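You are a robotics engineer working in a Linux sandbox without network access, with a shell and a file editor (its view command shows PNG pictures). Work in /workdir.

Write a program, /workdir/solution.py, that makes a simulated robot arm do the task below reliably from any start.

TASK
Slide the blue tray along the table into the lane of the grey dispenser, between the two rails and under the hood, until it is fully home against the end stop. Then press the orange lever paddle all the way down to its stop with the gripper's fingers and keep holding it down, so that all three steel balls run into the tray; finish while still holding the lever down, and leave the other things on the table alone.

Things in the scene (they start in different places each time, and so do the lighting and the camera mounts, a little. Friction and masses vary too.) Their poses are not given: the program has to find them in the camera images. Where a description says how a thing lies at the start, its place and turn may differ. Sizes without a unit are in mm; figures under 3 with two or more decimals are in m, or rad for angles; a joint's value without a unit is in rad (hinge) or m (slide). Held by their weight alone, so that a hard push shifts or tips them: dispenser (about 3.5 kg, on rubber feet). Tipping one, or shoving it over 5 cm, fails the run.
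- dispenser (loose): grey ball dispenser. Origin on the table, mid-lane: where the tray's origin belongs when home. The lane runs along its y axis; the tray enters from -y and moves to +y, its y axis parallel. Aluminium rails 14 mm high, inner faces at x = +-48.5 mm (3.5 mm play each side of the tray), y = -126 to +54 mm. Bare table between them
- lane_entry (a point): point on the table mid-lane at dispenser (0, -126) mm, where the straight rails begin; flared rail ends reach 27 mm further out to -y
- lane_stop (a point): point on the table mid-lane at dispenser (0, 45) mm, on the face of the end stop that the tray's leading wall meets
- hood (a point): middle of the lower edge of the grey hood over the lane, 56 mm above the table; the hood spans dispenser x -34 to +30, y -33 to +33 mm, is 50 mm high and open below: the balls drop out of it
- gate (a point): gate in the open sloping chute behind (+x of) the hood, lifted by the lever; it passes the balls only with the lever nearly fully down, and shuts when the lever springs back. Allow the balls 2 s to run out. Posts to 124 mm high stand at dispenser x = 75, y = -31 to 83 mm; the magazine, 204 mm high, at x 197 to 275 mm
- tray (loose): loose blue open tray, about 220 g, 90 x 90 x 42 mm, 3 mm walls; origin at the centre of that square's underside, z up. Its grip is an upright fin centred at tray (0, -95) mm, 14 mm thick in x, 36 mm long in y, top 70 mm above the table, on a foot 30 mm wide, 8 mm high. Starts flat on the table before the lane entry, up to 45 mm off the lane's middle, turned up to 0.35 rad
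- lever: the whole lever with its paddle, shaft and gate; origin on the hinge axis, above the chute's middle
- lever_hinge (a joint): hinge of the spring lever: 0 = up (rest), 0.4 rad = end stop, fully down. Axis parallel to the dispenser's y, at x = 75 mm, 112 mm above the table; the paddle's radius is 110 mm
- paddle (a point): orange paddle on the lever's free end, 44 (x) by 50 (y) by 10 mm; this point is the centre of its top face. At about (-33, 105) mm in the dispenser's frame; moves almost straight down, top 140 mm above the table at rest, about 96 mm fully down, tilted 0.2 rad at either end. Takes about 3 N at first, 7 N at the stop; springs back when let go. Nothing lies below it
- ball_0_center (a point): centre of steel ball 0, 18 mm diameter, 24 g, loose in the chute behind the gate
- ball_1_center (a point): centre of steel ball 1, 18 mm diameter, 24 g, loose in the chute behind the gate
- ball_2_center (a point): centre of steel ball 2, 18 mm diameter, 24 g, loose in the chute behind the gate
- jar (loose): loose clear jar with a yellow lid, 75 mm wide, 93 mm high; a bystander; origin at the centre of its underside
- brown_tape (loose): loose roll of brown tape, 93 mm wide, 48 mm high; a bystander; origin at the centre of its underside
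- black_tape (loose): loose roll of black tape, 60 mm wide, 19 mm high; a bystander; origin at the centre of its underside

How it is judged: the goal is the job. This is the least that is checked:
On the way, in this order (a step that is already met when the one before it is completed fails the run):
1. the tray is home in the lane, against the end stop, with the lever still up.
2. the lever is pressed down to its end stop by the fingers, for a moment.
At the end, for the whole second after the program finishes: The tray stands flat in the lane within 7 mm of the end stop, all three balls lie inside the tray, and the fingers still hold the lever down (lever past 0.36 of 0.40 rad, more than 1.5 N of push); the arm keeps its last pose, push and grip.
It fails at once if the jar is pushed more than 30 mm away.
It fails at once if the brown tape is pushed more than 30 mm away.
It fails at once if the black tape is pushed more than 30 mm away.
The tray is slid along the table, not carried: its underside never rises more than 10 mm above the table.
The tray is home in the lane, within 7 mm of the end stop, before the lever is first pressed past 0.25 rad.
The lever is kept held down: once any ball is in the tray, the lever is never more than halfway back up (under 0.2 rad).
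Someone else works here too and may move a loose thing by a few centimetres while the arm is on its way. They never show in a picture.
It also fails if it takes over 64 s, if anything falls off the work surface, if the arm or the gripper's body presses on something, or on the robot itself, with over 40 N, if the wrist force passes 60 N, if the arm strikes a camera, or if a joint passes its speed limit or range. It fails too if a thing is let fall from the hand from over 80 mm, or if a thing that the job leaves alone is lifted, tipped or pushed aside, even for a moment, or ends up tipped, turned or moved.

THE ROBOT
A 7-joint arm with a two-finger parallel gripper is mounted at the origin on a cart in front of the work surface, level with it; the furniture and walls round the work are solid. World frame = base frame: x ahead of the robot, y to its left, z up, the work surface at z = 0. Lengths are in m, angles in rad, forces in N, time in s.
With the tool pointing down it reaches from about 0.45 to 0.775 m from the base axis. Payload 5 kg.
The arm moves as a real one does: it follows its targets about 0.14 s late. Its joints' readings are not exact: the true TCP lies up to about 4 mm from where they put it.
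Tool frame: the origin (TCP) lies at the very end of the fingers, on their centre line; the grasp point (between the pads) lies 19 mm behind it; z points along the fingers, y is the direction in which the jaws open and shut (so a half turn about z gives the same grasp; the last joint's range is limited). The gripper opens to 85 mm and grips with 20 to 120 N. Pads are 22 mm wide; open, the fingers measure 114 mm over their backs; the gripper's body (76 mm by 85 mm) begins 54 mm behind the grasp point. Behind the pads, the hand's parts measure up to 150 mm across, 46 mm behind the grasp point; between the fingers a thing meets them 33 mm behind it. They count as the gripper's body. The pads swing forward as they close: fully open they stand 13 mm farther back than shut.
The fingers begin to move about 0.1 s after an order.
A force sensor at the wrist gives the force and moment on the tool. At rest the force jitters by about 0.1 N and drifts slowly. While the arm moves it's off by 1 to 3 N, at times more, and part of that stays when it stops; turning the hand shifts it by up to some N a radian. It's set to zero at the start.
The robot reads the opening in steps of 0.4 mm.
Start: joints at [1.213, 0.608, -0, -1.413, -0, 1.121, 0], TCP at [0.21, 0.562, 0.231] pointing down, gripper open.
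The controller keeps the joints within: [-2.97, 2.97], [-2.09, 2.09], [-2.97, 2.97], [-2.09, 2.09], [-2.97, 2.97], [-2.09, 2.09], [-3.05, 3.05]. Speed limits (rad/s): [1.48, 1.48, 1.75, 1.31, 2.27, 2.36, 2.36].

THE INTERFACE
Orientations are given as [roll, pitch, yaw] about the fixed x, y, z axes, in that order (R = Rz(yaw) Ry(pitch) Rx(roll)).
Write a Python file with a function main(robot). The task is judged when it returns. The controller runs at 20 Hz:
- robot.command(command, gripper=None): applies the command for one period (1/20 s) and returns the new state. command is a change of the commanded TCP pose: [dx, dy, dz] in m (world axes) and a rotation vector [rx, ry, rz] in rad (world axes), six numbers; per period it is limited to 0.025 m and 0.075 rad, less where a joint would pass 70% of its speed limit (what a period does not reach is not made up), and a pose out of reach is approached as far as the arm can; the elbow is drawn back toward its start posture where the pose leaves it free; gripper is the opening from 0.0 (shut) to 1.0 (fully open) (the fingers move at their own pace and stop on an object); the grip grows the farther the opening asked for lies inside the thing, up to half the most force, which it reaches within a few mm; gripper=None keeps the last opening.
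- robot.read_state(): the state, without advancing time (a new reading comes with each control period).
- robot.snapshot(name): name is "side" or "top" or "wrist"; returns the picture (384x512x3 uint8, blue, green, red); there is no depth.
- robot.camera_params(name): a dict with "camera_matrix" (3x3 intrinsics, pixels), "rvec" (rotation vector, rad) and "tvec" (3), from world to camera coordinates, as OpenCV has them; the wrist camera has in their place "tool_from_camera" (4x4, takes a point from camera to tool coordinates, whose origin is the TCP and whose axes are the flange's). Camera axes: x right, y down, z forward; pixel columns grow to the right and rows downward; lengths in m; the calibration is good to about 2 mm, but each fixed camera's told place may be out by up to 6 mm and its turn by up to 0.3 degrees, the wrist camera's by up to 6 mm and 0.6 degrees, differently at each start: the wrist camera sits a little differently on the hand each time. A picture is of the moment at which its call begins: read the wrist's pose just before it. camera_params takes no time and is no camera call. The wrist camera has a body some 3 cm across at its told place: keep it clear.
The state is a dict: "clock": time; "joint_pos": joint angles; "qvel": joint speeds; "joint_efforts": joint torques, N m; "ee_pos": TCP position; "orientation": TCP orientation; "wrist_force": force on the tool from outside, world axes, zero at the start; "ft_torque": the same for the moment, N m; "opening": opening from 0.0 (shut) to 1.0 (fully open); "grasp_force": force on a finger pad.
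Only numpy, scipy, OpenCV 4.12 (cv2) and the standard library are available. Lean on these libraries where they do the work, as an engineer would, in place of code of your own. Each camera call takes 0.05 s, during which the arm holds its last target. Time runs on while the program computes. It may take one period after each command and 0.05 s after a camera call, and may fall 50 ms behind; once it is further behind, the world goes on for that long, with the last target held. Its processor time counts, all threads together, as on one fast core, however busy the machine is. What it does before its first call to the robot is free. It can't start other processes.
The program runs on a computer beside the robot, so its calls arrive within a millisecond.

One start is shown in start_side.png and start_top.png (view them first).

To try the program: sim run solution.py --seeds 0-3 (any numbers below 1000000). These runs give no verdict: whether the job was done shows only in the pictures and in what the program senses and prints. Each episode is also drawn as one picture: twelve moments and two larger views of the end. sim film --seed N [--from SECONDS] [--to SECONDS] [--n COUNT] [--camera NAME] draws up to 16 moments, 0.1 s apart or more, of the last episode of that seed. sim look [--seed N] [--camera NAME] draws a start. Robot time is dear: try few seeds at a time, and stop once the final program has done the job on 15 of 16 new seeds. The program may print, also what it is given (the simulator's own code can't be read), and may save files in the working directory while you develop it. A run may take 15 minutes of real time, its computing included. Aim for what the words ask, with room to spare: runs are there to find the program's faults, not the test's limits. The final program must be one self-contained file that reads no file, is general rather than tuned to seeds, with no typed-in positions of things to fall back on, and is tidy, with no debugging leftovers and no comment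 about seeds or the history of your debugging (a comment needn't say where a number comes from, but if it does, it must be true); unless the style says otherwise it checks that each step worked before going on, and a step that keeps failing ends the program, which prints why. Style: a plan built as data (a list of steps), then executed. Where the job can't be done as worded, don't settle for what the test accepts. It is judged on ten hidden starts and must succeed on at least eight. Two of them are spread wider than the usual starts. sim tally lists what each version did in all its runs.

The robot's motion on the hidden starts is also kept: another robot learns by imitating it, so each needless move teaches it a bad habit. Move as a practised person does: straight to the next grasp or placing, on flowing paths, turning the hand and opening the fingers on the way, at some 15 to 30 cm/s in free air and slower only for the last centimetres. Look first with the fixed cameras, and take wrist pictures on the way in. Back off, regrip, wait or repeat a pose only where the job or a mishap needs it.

View /workdir/start_side.png

View /workdir/start_top.png

```bash
cd /workdir; ls -la; sim --help; sim run --help; sim look --help; sim film --help; python3 -c "import cv2,scipy,numpy,sys;print(cv2.__version__,scipy.__version__,numpy.__version__,sys.version)"; nproc
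```

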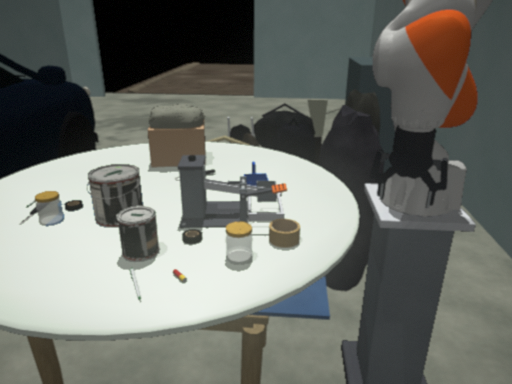

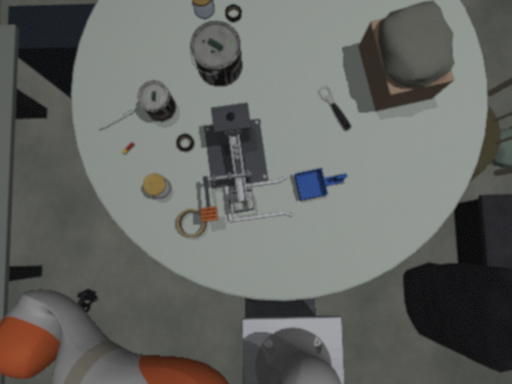

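```text
total 484
drwxr-xr-x  3 agent agent   4096 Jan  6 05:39 .
drwxr-xr-x 23 root  root    4096 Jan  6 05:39 ..
drwxr-xr-x  2 agent agent   4096 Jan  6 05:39 pics
-rw-r--r--  1 agent agent 237571 Jan  1  1970 start_side.png
-rw-r--r--  1 agent agent 238500 Jan  1  1970 start_top.png
usage: sim [-h] {run,look,film,tally} ...

positional arguments:
  {run,look,film,tally}

options:
  -h, --help            show this help message and exit
usage: sim run [-h] [--seeds SEEDS] [--film] program

positional arguments:
  program

options:
  -h, --help     show this help message and exit
  --seeds SEEDS
  --film
usage: sim look [-h] [--seed SEED] [--camera CAMERA]

options:
  -h, --help       show this help message and exit
  --seed SEED
  --camera CAMERA
usage: sim film [-h] [--seed SEED] [--from START] [--to STOP] [--n N]
                [--camera CAMERA]

options:
  -h, --help       show this help message and exit
  --seed SEED
  --from START
  --to STOP
  --n N
  --camera CAMERA
4.12.0 1.16.1 2.3.5 3.13.15 (main, Aug  5 2026, 12:25:43) [GCC 15.3.0]
4
```

```bash
cd /workdir; mkdir -p dev data; cat > dev/cap.py <<'E'
import numpy as np, cv2, pickle, os, time
def main(robot):
    s=robot.read_state(); d={'state':s}
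    for n in ('top','side','wrist'):
        d[n]=robot.snapshot(n); d[n+'_p']=robot.camera_params(n)
    k=len([f for f in os.listdir('/workdir/data') if f.startswith('start')])
    pickle.dump(d,open(f'/workdir/data/start_{time.time_ns()}.pkl','wb'))
    print(s); print({n:d[n+'_p'] for n in ('top','side','wrist')})
E
sim run dev/cap.py --seeds 0-1; ls data pics; sim look --seed 2 --camera top; sim tally
```

```text
seed 0: ran (1.45 s)
  peaks (forces smoothed over 0.04 s; joint_speed as a share of its limit): {'wrist_N': 0.02, 'joint_speed': 0.0}
  printed:
    {'clock': 0.0, 'joint_pos': array([ 1.21297544e+00,  6.07786485e-01,  4.71639548e-05, -1.41319034e+00,
           -1.58198430e-07,  1.12053580e+00,  4.64590389e-05]), 'qvel': array([-8.47042673e-04, -3.56744835e-04, -8.13012285e-04,  3.16903998e-04,
            4.80975724e-04,  2.06915371e-03,  3.77888816e-05]), 'joint_efforts': array([-1.32761038e-02, -5.80361739e+01, -4.81353623e-01,  2.39020956e+01,
           -6.41575040e-01,  2.72936822e-03,  1.34418042e-02]), 'ee_pos': array([0.21012002, 0.56201898, 0.23133268]), 'orientation': array([-3.14156586e+00, -8.00310688e-05,  1.21296776e+00]), 'wrist_force': array([0., 0., 0.]), 'ft_torque': array([-0.00390498, -0.00252589, -0.00587371]), 'grasp_force': 0.0, 'opening': 0.9989929742388759}
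    {'top': {'camera_matrix': array([[432.53732923,   0.        , 253.36086245],
           [  0.        , 432.53732923, 194.30817292],
           [  0.        ,   0.        ,   1.        ]]), 'rvec': array([ 2.17076742, -2.16478778,  0.11667354]), 'tvec': array([0.13038797, 0.56708628, 1.36201605])}, 'side': {'camera_matrix': array([[397.75223015,   0.        , 255.1156877 ],
           [  0.        , 397.75223015, 184.28788272],
           [  0.        ,   0.        ,   1.        ]]), 'rvec': array([ 0.0727671 , -2.55842404,  1.73857111]), 'tvec': array([0.54711685, 0.06713118, 1.43282671])}, 'wrist': {'camera_matrix': array([[386.91670876,   0.        , 252.61049353],
           [  0.        , 386.91670876, 191.18045473],
           [  0.        ,   0.        ,   1.        ]]), 'tool_from_camera': array([[-7.12385541e-04, -9.56495338e-01, -2.91746740e-01,
             7.35380770e-02],
           [ 9.99999541e-01, -8.68411927e-04,  4.05306142e-04,
            -8.15765862e-03],
           [-6.41029785e-04, -2.91746317e-01,  9.56495518e-01,
            -1.42272075e-01],
           [ 0.00000000e+00,  0.00000000e+00,  0.00000000e+00,
             1.00000000e+00]])}}
seed 1: ran (1.45 s)
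  peaks (forces smoothed over 0.04 s; joint_speed as a share of its limit): {'wrist_N': 0.02, 'joint_speed': 0.0}
  printed:
    {'clock': 0.0, 'joint_pos': array([ 1.21300523e+00,  6.07813788e-01,  5.61606340e-06, -1.41321999e+00,
            8.25773627e-06,  1.12061460e+00, -1.24274504e-05]), 'qvel': array([-7.26039874e-04, -4.94410500e-05,  7.65704240e-04,  1.03275062e-03,
            5.84845342e-04,  1.44105471e-03,  2.74855420e-04]), 'joint_efforts': array([-1.13114800e-02, -5.80215553e+01, -4.74325897e-01,  2.39194975e+01,
           -6.28552917e-01,  8.34396057e-03,  1.32129152e-02]), 'ee_pos': array([0.21010877, 0.56197926, 0.23130562]), 'orientation': array([-3.14158201e+00,  5.57281866e-05,  1.21301868e+00]), 'wrist_force': array([0., 0., 0.]), 'ft_torque': array([ 0.00579624, -0.01326152,  0.00392356]), 'grasp_force': 0.0, 'opening': 0.9989929742388759}
    {'top': {'camera_matrix': array([[432.53732923,   0.        , 253.36086245],
           [  0.        , 432.53732923, 194.30817292],
           [  0.        ,   0.        ,   1.        ]]), 'rvec': array([ 2.16175636, -2.20334873,  0.09511873]), 'tvec': array([0.12435703, 0.53018588, 1.37168265])}, 'side': {'camera_matrix': array([[397.75223015,   0.        , 255.1156877 ],
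           [  0.        , 397.75223015, 184.28788272],
           [  0.        ,   0.        ,   1.        ]]), 'rvec': array([ 0.05759101, -2.58681267,  1.721435  ]), 'tvec': array([0.54101739, 0.05819718, 1.4555389 ])}, 'wrist': {'camera_matrix': array([[386.91670876,   0.        , 252.61049353],
           [  0.        , 386.91670876, 191.18045473],
           [  0.        ,   0.        ,   1.        ]]), 'tool_from_camera': array([[-7.12385541e-04, -9.56495338e-01, -2.91746740e-01,
             7.35385258e-02],
           [ 9.99999541e-01, -8.68411927e-04,  4.05306142e-04,
            -8.15982878e-03],
           [-6.41029785e-04, -2.91746317e-01,  9.56495518e-01,
            -1.42277098e-01],
           [ 0.00000000e+00,  0.00000000e+00,  0.00000000e+00,
             1.00000000e+00]])}}
2 run
data:
start_1799214005642351901.pkl
start_1799214005707465210.pkl

pics:
picture: /workdir/pics/look_1.png
version 1, dev/cap.py: 2 runs, on seeds 0-1; peak wrist force 0 N, highest fall 0 mm, largest shift of a thing to be left alone 0 mm
The program as it stands hasn't run.
```

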